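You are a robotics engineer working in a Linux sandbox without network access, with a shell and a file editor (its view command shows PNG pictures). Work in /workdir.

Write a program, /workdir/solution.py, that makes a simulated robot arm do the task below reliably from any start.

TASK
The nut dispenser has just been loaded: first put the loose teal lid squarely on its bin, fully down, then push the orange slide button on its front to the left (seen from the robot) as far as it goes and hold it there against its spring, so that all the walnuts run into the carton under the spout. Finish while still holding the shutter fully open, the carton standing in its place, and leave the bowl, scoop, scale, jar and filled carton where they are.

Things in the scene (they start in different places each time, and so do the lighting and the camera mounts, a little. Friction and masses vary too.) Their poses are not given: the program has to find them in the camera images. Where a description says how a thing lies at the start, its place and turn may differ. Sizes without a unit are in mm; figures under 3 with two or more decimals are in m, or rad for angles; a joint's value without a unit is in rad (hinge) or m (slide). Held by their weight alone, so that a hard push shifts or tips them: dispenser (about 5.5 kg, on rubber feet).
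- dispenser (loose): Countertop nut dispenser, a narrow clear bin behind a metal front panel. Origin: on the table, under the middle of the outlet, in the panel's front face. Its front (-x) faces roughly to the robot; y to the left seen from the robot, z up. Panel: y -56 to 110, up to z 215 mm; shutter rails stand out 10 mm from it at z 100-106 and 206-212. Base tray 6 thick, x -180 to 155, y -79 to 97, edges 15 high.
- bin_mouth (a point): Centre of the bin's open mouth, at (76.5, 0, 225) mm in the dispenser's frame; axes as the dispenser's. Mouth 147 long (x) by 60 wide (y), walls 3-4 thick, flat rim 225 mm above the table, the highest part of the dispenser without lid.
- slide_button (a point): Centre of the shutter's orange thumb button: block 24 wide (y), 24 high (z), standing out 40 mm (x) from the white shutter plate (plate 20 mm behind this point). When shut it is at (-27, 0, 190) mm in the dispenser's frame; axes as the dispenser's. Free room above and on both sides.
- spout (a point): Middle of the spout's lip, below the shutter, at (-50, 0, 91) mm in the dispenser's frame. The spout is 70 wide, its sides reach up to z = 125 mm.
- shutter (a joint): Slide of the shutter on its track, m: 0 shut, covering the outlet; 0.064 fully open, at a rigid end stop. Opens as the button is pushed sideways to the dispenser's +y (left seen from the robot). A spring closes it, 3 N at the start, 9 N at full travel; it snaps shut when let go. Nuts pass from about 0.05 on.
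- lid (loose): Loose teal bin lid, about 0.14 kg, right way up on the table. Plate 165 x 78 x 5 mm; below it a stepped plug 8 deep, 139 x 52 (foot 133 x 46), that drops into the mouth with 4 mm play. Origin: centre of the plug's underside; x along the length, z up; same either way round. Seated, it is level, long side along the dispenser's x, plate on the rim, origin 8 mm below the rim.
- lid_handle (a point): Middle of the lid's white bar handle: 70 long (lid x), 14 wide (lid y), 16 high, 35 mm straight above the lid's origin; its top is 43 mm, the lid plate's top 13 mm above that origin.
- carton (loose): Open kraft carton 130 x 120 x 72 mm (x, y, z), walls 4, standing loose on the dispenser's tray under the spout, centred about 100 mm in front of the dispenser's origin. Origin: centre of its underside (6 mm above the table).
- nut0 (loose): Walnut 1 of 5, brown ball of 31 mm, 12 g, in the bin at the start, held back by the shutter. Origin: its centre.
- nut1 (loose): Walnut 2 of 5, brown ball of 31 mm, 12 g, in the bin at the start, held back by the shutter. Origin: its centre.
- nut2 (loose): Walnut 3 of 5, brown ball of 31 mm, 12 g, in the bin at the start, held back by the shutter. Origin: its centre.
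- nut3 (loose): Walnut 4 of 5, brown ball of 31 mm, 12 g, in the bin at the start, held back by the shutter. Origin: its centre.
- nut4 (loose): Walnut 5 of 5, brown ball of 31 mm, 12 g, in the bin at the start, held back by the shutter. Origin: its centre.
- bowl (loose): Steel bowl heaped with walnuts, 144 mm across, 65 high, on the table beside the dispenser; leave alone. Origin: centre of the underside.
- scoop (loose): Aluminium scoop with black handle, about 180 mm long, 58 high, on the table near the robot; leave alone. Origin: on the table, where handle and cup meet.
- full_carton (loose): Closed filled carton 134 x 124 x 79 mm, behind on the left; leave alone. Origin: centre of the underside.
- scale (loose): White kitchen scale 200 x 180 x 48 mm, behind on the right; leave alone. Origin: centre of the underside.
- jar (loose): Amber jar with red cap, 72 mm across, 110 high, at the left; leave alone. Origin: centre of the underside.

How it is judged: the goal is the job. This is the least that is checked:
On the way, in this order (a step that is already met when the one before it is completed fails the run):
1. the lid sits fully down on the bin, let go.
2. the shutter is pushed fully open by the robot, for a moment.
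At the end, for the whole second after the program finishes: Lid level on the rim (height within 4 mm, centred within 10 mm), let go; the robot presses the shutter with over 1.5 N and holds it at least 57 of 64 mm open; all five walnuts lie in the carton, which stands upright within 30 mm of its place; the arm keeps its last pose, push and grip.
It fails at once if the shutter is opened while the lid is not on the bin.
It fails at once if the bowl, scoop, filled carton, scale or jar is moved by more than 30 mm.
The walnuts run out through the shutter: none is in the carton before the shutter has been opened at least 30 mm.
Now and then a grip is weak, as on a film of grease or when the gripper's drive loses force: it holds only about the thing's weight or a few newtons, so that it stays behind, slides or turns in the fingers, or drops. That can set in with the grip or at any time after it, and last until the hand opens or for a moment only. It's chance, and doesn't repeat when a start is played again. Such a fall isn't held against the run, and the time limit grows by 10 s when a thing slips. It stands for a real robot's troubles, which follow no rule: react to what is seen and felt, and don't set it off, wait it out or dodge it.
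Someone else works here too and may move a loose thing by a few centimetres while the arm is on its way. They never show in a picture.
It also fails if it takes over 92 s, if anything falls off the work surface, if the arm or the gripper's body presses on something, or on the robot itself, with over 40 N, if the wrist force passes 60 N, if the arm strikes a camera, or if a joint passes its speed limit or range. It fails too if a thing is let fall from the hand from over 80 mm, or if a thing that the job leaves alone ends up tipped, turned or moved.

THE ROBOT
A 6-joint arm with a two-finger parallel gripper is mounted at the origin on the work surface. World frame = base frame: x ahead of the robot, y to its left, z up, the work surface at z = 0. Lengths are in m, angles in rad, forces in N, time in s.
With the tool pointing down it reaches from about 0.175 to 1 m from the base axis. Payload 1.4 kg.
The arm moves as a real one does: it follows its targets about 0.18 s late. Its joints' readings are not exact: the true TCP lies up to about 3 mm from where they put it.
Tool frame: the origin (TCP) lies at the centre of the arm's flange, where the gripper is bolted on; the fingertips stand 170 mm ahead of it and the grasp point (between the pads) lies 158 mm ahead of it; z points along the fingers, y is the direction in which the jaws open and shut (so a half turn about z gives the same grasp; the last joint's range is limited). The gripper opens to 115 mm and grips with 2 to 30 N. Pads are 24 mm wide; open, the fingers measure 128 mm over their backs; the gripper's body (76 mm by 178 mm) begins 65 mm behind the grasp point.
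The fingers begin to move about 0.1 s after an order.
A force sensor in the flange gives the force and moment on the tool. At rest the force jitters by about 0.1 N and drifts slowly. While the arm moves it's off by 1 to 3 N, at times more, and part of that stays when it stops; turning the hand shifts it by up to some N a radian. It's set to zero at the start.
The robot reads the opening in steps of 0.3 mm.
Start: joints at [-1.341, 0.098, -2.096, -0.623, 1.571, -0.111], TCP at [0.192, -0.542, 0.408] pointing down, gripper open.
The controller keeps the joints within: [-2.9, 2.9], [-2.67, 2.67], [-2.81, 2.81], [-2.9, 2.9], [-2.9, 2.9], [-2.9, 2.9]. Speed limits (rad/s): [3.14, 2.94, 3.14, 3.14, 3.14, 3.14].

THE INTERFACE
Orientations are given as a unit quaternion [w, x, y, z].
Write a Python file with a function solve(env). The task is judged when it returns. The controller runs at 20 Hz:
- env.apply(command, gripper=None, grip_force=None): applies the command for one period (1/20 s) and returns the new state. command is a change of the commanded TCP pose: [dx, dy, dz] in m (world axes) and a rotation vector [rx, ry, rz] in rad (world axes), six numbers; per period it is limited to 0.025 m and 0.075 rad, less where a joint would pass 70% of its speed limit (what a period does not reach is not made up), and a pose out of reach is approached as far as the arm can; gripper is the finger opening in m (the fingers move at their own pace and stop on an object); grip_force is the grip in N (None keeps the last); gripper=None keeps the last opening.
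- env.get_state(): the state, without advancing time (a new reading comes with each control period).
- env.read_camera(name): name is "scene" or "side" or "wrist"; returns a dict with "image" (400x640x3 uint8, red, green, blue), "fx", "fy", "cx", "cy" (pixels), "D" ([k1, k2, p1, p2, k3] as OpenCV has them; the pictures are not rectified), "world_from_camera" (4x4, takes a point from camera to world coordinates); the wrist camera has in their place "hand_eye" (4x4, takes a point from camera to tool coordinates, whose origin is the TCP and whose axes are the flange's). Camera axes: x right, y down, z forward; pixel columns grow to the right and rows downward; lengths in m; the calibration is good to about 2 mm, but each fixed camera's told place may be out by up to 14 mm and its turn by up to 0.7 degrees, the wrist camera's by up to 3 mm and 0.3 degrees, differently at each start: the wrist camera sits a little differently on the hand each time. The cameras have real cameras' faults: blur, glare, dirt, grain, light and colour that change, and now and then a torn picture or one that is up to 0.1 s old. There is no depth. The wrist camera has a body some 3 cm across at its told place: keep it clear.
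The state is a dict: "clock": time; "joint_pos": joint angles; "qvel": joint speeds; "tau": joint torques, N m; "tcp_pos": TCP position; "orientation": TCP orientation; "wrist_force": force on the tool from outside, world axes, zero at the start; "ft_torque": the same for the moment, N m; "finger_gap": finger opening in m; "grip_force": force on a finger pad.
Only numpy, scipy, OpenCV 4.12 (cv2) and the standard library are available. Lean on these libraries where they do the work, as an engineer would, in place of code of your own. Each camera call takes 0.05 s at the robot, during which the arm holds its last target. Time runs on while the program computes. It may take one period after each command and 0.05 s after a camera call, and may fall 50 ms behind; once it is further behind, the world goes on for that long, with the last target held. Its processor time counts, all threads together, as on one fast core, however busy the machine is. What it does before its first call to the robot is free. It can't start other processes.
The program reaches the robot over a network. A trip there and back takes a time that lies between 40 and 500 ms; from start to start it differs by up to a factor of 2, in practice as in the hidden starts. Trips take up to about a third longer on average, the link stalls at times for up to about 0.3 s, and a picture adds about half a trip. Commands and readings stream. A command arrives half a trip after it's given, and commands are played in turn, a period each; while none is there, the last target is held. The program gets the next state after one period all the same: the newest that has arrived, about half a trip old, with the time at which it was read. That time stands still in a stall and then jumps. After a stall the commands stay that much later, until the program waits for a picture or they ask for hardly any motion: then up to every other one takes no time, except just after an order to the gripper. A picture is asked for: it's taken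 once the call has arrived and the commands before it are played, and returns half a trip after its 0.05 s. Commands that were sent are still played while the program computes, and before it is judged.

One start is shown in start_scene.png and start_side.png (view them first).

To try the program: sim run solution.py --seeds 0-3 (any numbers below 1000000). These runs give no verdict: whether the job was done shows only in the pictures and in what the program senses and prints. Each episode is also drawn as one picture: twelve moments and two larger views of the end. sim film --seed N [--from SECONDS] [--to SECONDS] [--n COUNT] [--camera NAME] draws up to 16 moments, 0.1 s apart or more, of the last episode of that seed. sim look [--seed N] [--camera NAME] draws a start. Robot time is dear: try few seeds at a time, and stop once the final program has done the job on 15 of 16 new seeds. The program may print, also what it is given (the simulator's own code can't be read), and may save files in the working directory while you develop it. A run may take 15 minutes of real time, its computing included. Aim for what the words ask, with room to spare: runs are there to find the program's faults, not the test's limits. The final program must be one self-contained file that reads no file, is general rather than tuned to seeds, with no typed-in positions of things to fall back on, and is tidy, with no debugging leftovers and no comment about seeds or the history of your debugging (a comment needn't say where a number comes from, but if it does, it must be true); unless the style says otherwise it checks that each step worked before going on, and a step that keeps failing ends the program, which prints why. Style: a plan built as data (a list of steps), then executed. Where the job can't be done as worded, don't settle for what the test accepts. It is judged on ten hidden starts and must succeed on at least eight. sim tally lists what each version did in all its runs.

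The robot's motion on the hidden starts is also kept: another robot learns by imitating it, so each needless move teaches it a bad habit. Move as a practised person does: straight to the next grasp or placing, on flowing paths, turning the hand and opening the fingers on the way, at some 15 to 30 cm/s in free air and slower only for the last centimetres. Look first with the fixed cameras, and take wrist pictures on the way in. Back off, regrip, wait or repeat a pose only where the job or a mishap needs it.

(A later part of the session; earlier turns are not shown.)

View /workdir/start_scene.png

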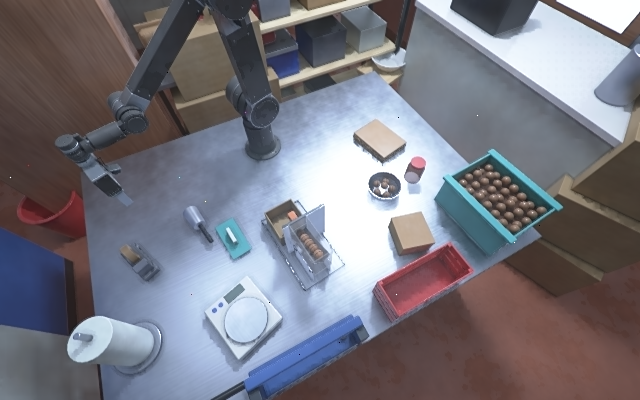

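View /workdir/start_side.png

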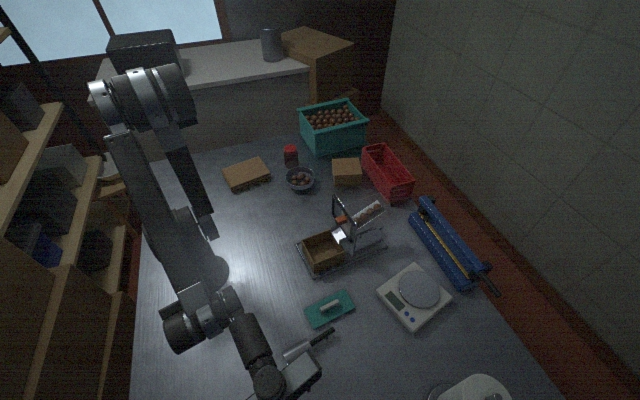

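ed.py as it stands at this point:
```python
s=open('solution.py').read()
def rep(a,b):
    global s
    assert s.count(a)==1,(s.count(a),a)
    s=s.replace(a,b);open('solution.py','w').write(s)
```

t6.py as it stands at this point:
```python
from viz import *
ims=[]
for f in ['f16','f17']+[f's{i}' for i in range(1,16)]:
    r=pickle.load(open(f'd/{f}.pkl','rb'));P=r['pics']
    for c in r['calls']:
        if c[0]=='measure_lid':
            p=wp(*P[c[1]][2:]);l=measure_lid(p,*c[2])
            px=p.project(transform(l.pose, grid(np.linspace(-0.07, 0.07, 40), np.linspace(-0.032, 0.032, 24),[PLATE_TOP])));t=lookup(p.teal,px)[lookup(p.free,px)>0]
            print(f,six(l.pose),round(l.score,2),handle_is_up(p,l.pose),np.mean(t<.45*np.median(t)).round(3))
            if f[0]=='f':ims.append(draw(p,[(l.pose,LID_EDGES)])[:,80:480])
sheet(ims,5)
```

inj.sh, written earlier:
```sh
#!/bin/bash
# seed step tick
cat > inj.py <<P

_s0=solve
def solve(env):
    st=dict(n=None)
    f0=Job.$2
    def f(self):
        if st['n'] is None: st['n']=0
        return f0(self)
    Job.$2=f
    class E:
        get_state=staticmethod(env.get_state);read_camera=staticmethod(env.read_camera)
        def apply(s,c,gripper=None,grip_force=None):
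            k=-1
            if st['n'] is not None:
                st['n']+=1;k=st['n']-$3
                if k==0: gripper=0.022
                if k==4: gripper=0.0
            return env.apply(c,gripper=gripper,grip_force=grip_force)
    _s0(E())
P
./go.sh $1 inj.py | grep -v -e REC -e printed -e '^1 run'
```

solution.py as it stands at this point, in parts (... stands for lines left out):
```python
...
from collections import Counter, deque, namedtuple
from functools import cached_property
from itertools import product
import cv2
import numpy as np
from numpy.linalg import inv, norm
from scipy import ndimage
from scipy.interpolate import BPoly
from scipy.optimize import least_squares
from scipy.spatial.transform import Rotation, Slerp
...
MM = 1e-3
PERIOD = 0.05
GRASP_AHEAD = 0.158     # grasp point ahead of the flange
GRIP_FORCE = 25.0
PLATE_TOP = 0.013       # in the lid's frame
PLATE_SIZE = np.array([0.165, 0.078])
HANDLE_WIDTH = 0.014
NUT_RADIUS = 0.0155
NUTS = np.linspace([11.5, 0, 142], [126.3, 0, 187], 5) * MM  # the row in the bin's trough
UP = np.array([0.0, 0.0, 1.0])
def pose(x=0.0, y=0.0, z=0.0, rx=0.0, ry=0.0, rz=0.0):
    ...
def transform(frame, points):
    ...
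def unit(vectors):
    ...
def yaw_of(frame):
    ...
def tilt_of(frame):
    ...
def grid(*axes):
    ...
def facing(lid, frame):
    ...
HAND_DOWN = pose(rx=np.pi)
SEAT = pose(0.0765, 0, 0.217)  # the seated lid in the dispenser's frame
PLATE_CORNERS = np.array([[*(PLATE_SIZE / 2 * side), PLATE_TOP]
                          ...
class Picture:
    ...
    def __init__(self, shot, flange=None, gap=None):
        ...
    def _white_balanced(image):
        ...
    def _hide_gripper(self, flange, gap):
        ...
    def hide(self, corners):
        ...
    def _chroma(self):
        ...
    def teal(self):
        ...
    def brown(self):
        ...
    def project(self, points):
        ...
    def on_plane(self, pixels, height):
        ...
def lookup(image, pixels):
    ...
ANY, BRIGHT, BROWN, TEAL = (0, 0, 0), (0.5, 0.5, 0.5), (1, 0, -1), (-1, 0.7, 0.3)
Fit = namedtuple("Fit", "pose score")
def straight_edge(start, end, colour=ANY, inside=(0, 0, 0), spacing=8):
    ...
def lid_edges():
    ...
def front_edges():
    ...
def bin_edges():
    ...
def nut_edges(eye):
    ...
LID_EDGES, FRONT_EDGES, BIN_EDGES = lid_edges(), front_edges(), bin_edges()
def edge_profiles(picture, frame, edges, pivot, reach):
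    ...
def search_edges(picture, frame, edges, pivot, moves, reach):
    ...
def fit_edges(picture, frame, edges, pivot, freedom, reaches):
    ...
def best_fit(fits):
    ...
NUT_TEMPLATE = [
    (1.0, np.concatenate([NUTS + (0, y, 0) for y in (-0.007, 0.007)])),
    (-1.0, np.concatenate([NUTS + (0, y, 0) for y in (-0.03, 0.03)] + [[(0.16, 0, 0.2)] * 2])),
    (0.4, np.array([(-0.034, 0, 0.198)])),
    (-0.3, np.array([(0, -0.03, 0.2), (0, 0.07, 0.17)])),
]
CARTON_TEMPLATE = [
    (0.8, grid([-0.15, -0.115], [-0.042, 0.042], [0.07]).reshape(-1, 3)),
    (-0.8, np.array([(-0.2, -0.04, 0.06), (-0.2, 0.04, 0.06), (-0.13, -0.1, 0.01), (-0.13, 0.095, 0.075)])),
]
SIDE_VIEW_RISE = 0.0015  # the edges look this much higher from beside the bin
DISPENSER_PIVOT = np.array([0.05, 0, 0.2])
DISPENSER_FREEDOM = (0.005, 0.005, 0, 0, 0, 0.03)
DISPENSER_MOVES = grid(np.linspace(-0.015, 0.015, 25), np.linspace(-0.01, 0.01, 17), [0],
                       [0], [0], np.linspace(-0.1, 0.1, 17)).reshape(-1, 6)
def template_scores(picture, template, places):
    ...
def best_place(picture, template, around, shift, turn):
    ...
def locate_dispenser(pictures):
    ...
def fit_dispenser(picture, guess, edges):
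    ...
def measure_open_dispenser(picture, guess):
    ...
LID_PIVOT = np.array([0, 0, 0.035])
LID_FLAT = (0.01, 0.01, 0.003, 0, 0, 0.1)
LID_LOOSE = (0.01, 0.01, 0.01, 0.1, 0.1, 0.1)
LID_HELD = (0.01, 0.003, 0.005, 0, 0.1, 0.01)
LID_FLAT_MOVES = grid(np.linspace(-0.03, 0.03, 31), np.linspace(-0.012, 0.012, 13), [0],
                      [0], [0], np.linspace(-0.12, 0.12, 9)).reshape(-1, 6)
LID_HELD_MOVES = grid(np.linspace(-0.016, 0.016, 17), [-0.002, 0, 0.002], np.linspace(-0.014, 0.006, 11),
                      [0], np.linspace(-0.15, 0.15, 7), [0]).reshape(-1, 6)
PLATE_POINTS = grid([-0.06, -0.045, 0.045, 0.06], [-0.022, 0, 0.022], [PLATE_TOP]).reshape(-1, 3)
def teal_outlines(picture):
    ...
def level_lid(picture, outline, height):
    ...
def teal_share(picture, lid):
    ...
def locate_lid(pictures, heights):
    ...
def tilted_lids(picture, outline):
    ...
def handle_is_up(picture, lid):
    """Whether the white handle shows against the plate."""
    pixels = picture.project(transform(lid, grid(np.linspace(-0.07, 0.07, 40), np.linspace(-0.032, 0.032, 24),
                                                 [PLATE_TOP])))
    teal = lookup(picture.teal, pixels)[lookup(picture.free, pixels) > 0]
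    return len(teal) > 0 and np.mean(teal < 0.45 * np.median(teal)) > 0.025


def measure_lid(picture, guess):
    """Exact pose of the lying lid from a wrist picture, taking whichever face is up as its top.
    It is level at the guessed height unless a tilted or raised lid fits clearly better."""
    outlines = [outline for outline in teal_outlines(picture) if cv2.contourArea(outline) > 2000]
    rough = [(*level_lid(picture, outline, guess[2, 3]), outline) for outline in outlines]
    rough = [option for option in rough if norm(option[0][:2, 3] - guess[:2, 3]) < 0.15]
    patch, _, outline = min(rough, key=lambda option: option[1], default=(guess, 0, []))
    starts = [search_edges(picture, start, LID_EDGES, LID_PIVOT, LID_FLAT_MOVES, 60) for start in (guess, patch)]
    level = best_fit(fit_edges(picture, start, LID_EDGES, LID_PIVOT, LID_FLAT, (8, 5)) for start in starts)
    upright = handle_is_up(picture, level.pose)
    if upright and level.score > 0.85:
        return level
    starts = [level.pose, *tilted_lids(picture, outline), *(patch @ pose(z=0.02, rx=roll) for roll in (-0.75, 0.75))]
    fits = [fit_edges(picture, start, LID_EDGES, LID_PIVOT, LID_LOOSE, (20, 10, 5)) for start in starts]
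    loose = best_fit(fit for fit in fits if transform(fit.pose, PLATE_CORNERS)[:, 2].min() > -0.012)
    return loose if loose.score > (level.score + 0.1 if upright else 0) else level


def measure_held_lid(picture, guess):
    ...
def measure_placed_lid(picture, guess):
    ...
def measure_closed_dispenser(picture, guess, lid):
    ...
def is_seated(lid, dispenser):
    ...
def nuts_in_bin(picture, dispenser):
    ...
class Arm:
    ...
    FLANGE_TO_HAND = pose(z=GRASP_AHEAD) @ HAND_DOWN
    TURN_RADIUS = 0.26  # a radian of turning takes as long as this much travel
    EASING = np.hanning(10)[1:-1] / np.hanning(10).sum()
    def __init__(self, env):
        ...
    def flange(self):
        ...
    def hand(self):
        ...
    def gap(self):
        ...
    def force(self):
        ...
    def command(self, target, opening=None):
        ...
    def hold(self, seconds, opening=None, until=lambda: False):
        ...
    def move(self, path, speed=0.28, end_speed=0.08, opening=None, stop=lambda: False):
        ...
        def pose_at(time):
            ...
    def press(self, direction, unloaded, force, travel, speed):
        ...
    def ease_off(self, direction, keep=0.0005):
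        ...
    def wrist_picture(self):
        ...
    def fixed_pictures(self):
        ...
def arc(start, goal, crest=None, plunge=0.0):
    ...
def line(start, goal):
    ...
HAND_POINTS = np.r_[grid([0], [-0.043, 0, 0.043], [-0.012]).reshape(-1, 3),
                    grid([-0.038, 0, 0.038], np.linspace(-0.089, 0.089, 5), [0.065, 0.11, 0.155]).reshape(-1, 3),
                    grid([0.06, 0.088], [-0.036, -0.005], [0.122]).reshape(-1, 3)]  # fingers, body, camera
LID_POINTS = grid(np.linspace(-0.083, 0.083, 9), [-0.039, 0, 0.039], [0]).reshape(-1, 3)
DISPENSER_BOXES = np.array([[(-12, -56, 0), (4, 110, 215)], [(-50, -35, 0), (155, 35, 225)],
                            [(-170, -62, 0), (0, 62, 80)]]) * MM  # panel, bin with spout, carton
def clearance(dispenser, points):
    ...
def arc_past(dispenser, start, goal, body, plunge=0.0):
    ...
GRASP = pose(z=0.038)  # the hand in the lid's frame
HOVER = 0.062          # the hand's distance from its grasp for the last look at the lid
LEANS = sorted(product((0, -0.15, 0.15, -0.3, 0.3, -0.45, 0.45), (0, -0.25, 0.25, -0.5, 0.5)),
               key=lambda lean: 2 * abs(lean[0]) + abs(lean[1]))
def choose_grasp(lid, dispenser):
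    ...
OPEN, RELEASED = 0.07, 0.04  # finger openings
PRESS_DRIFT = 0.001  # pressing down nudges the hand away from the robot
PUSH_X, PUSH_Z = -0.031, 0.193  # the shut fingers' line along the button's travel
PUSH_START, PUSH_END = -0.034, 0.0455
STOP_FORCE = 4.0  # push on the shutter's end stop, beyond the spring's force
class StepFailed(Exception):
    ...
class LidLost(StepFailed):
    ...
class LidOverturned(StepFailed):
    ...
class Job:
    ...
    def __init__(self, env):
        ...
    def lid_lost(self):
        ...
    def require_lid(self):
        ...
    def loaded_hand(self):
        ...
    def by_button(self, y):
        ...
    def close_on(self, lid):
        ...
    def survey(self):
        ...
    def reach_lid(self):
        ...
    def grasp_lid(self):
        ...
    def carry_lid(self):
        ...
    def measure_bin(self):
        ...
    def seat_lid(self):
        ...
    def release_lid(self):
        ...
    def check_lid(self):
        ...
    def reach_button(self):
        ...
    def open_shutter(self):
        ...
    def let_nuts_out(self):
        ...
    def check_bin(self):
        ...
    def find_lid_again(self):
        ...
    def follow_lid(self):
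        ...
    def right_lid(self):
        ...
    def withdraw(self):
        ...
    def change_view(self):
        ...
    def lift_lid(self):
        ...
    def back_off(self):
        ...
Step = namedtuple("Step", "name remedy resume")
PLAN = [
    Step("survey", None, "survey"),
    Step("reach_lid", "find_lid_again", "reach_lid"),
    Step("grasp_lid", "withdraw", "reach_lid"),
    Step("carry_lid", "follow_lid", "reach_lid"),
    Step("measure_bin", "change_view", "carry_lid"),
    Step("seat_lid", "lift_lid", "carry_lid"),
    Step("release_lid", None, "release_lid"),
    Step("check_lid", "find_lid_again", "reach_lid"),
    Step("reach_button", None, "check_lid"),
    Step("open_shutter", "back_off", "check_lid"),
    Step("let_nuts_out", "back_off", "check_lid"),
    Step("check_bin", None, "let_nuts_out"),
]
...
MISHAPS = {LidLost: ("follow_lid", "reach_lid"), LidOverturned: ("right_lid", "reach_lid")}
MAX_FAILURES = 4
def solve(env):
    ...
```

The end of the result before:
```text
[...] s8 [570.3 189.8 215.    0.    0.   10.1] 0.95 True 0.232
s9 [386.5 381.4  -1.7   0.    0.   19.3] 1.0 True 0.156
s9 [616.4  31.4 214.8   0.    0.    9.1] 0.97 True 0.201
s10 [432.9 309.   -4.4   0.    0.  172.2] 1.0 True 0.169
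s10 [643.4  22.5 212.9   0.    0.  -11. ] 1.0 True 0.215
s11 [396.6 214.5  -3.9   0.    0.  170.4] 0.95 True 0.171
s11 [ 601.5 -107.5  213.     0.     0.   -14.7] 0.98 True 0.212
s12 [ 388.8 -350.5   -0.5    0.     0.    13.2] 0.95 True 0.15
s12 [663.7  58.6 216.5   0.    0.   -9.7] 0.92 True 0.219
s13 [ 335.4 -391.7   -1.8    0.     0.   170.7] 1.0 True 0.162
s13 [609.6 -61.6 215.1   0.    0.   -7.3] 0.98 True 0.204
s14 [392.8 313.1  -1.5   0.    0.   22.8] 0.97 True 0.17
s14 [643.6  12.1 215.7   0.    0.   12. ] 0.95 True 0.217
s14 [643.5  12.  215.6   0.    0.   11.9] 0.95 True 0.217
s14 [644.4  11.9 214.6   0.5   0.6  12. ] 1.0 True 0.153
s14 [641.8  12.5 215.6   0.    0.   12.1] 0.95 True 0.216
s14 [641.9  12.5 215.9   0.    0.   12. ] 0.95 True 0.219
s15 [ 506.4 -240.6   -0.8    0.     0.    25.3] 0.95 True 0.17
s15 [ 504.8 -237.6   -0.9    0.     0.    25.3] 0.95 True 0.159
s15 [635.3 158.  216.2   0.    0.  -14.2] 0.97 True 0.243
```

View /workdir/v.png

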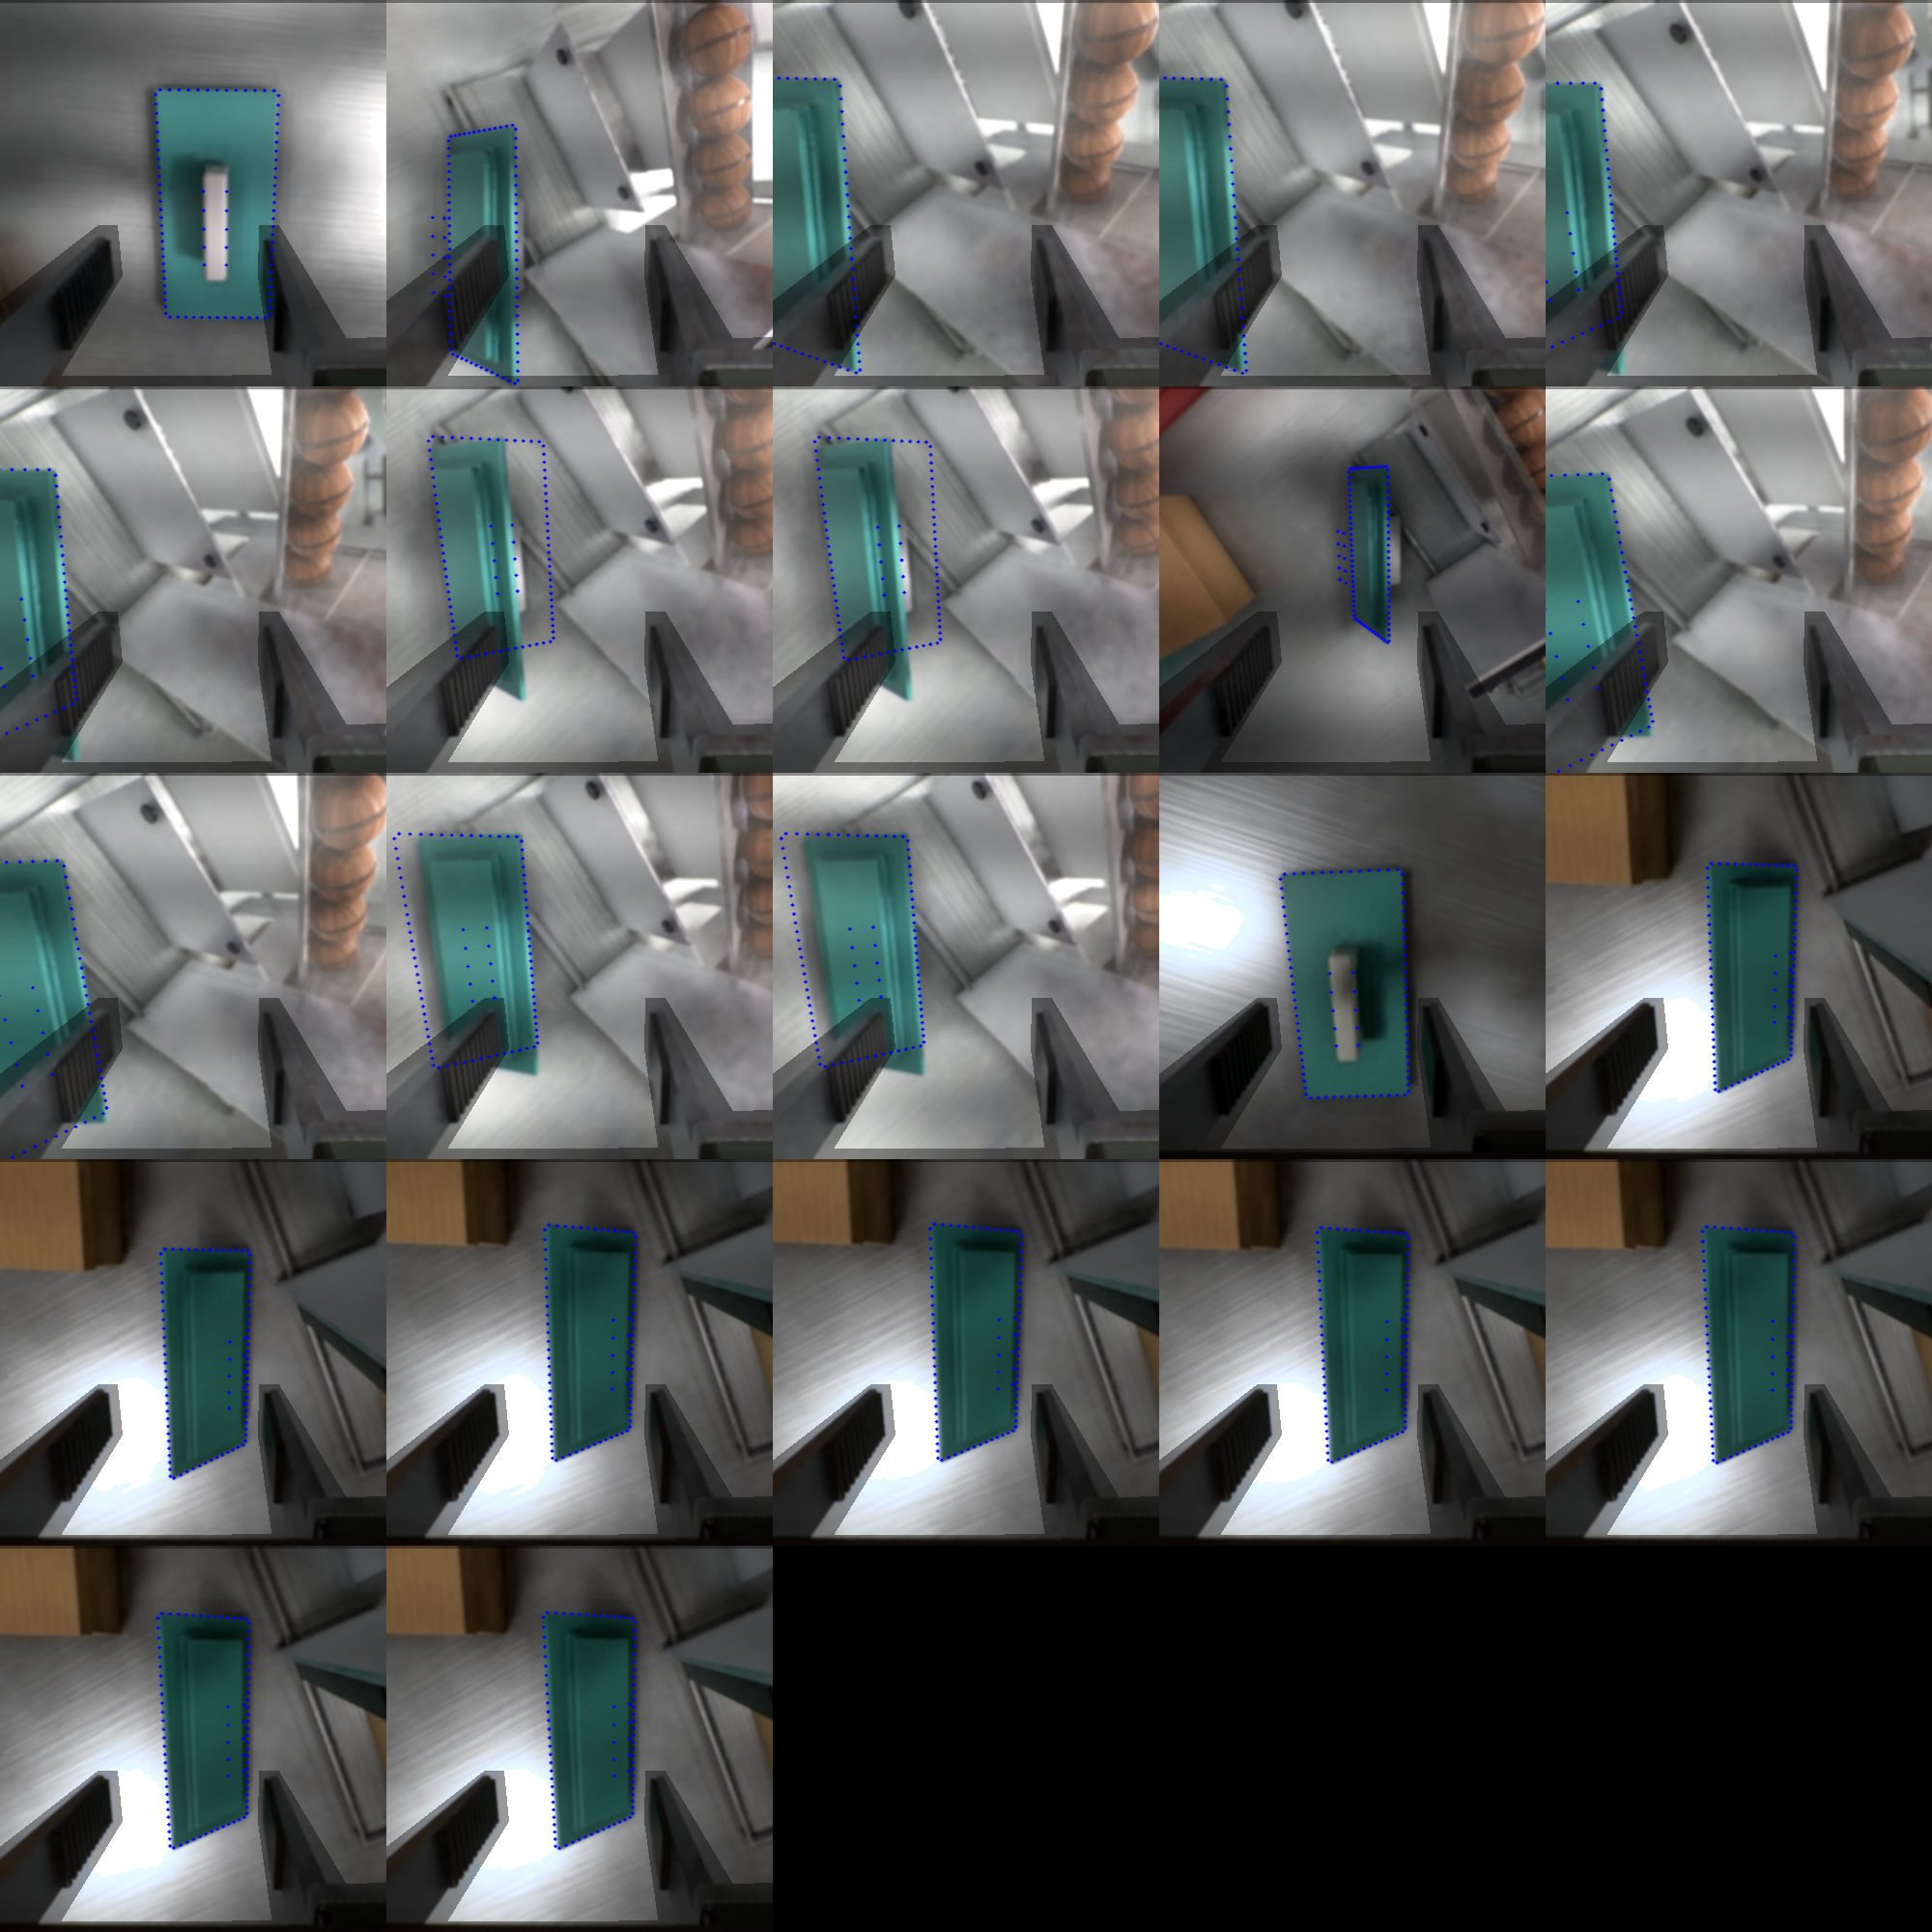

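```bash
cd /workdir; python3 - <<'E'
import ed
from ed import rep
rep('''    starts = [level.pose, *tilted_lids(picture, outline), *(patch @ pose(z=0.02, rx=roll) for roll in (-0.75, 0.75))]
''','''    starts = [level.pose, *tilted_lids(picture, outline)]
    for roll in (-1.05, -0.75, 0.75, 1.05):  # resting on its handle and one long edge
        resting = pose(*patch[:2, 3], 0.028 * abs(roll), rz=yaw_of(patch)) @ pose(rx=roll)
        starts.append(search_edges(picture, resting, LID_EDGES, LID_PIVOT, LID_FLAT_MOVES, 60))
''')
rep("level.score + 0.1 if upright","level.score + 0.08 if upright")
rep('''    return len(teal) > 0 and np.mean(teal < 0.45 * np.median(teal)) > 0.025''','''    return len(teal) > 0 and np.mean(teal < 0.45 * np.median(teal)) > 0.05''')
E
OMP_NUM_THREADS=1 python3 t6.py | grep ^f16; sed -i 's/ withdraw / withdraw right_lid /' tail.py;  ./inj.sh 17 seat_lid 2; ./inj.sh 16 carry_lid 30
```

```text
f16 [399.3 280.2  -0.4   0.    0.    5.3] 1.0 True 0.17
f16 [596.1 136.4  29.6  60.2  -0.9 148.9] 0.93 False 0.0
f16 [599.5 148.4  33.4 -39.6   4.1 147.1] 0.87 False 0.0
f16 [599.4 148.4  33.2 -39.6   3.9 147.1] 0.92 False 0.0
f16 [587.2 139.3  40.8  63.7   0.1 143.7] 0.91 False 0.0
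f16 [587.2 139.3  40.9  63.7   0.1 143.7] 0.91 False 0.0
f16 [586.8 137.9  31.5  59.8  -0.8 143.3] 0.88 False 0.0
f16 [586.8 137.8  31.5  59.8  -0.8 143.3] 0.88 False 0.0
f16 [586.8 137.7  30.5  58.2   0.6 143.4] 0.82 False 0.001
f16 [585.5 144.8  19.6  42.   -0.4 145.7] 0.86 False 0.0
f16 [585.5 144.8  19.6  41.9  -0.5 145.7] 0.86 False 0.0
f16 [585.2 144.3  19.9  41.5  -0.4 145.8] 0.88 False 0.0
f16 [585.2 144.3  19.7  41.4  -0.6 145.8] 0.88 False 0.0
seed 17: stopped at 31.50 s: the force at the wrist passed 60 N (31.5 s, 0.62 s of it while the program computed)
  peaks (forces smoothed over 0.04 s; joint_speed as a share of its limit): {'wrist_N': 60.3, 'joint_speed': 0.37}
    0.0 survey
         locate_dispenser [553.3 -18.    0.    0.    0.   -5.2] 0.91
         locate_lid [402.9 250.1   0.    0.    0.   18.3] 1.85
    0.57 reach_lid
         measure_lid [388.9 254.7  -0.4   0.    0.   20.4] 0.99
    4.71 grasp_lid
    6.51 carry_lid
    8.71 measure_bin
         measure_held_lid [634.2 106.4 267.6   0.    0.3  -5.3] 0.86
         measure_open_dispenser [551.6 -17.3  -0.4   0.    0.   -4.1] 0.71
    9.27 seat_lid
    seat_lid: the lid slipped out of the fingers
    10.12 follow_lid
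    10.12 find_lid_again
         locate_lid [543.6 173.6   0.    0.    0.  164.6] 1.91
    11.24 reach_lid
         measure_lid [516.8 170.9  78.7  46.6   8.2 164.6] 0.91
         measure_lid [516.8 170.9  79.2  46.6   8.3 164.5] 0.85
    reach_lid: the lid lies upside down
    15.38 right_lid
    21.62 withdraw
    22.68 reach_lid
         measure_lid [406.1 271.7  -0.4   0.    0.   17. ] 0.0
         measure_lid [397.4 266.3  -0.4   0.    0.   20.4] 0.0
    reach_lid: the lid is not under the hand
    24.48 find_lid_again
         locate_lid [533.1 175.9   0.    0.    0.  164.6] 2.56
    26.64 reach_lid
         measure_lid [526.4 170.8  21.7   1.5   0.1 166.2] 0.84
         measure_lid [526.4 170.8  21.8  -1.6  -0.1 -13.8] 0.84
    reach_lid: the lid lies upside down
    30.31 right_lid
seed 17 drawn, picture: /workdir/pics/film_22_17.png
seed 16: ran (29.69 s, 0.28 s of it while the program computed)
  peaks (forces smoothed over 0.04 s; joint_speed as a share of its limit): {'wrist_N': 22.63, 'joint_speed': 0.48}; upsets: ['lid was moved 20 mm at 3.4 s']
    0.0 survey
         locate_dispenser [565.   13.    0.    0.    0.   -2.9] 1.03
         locate_lid [404.9 290.5   0.    0.    0.    5.9] 1.88
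    0.5 reach_lid
         measure_lid [399.3 280.2  -0.4   0.    0.    5.3] 1.0
    4.75 grasp_lid
    6.55 carry_lid
    carry_lid: the lid slipped out of the fingers
    8.73 follow_lid
    8.73 find_lid_again
         locate_lid [593.9 143.4   0.    0.    0.  148.2] 0.7
    9.59 reach_lid
         measure_lid [593.1 104.2  -2.2  16.8   4.  148.5] 0.43
         measure_lid [603.1 122.6  -1.4   0.    0.  148.4] 0.32
    reach_lid: the lid is not under the hand
    13.49 find_lid_again
         locate_lid [625.7 665.9 180.    0.    0.   70.2] 0.09
    16.14 reach_lid
         measure_lid [603.1 122.6  -1.6   0.    0.  148.4] 0.32
         measure_lid [613.3 121.1 -41.6   0.    0.  148.6] 0.3
    reach_lid: the lid is not under the hand
    19.34 find_lid_again
         locate_lid [596.9 145.8   0.    0.    0.  148.4] 0.45
    21.98 reach_lid
         measure_lid [596.7 136.8  30.6  59.8  -0.1 148.5] 0.89
         measure_lid [596.7 136.7  30.1  59.9  -0.6 148.4] 0.88
    reach_lid: the lid lies upside down
    25.15 right_lid
    right_lid: the hand cannot get at the lid
    25.15 reach_lid
         measure_lid [595.8 138.   32.   61.7  -0.5 148. ] 0.93
         measure_lid [595.8 138.   31.9  61.7  -0.4 148. ] 0.93
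    reach_lid: the lid lies upside down
    Giving up: reach_lid failed 4 times.
seed 16 drawn, picture: /workdir/pics/film_23_16.png
```

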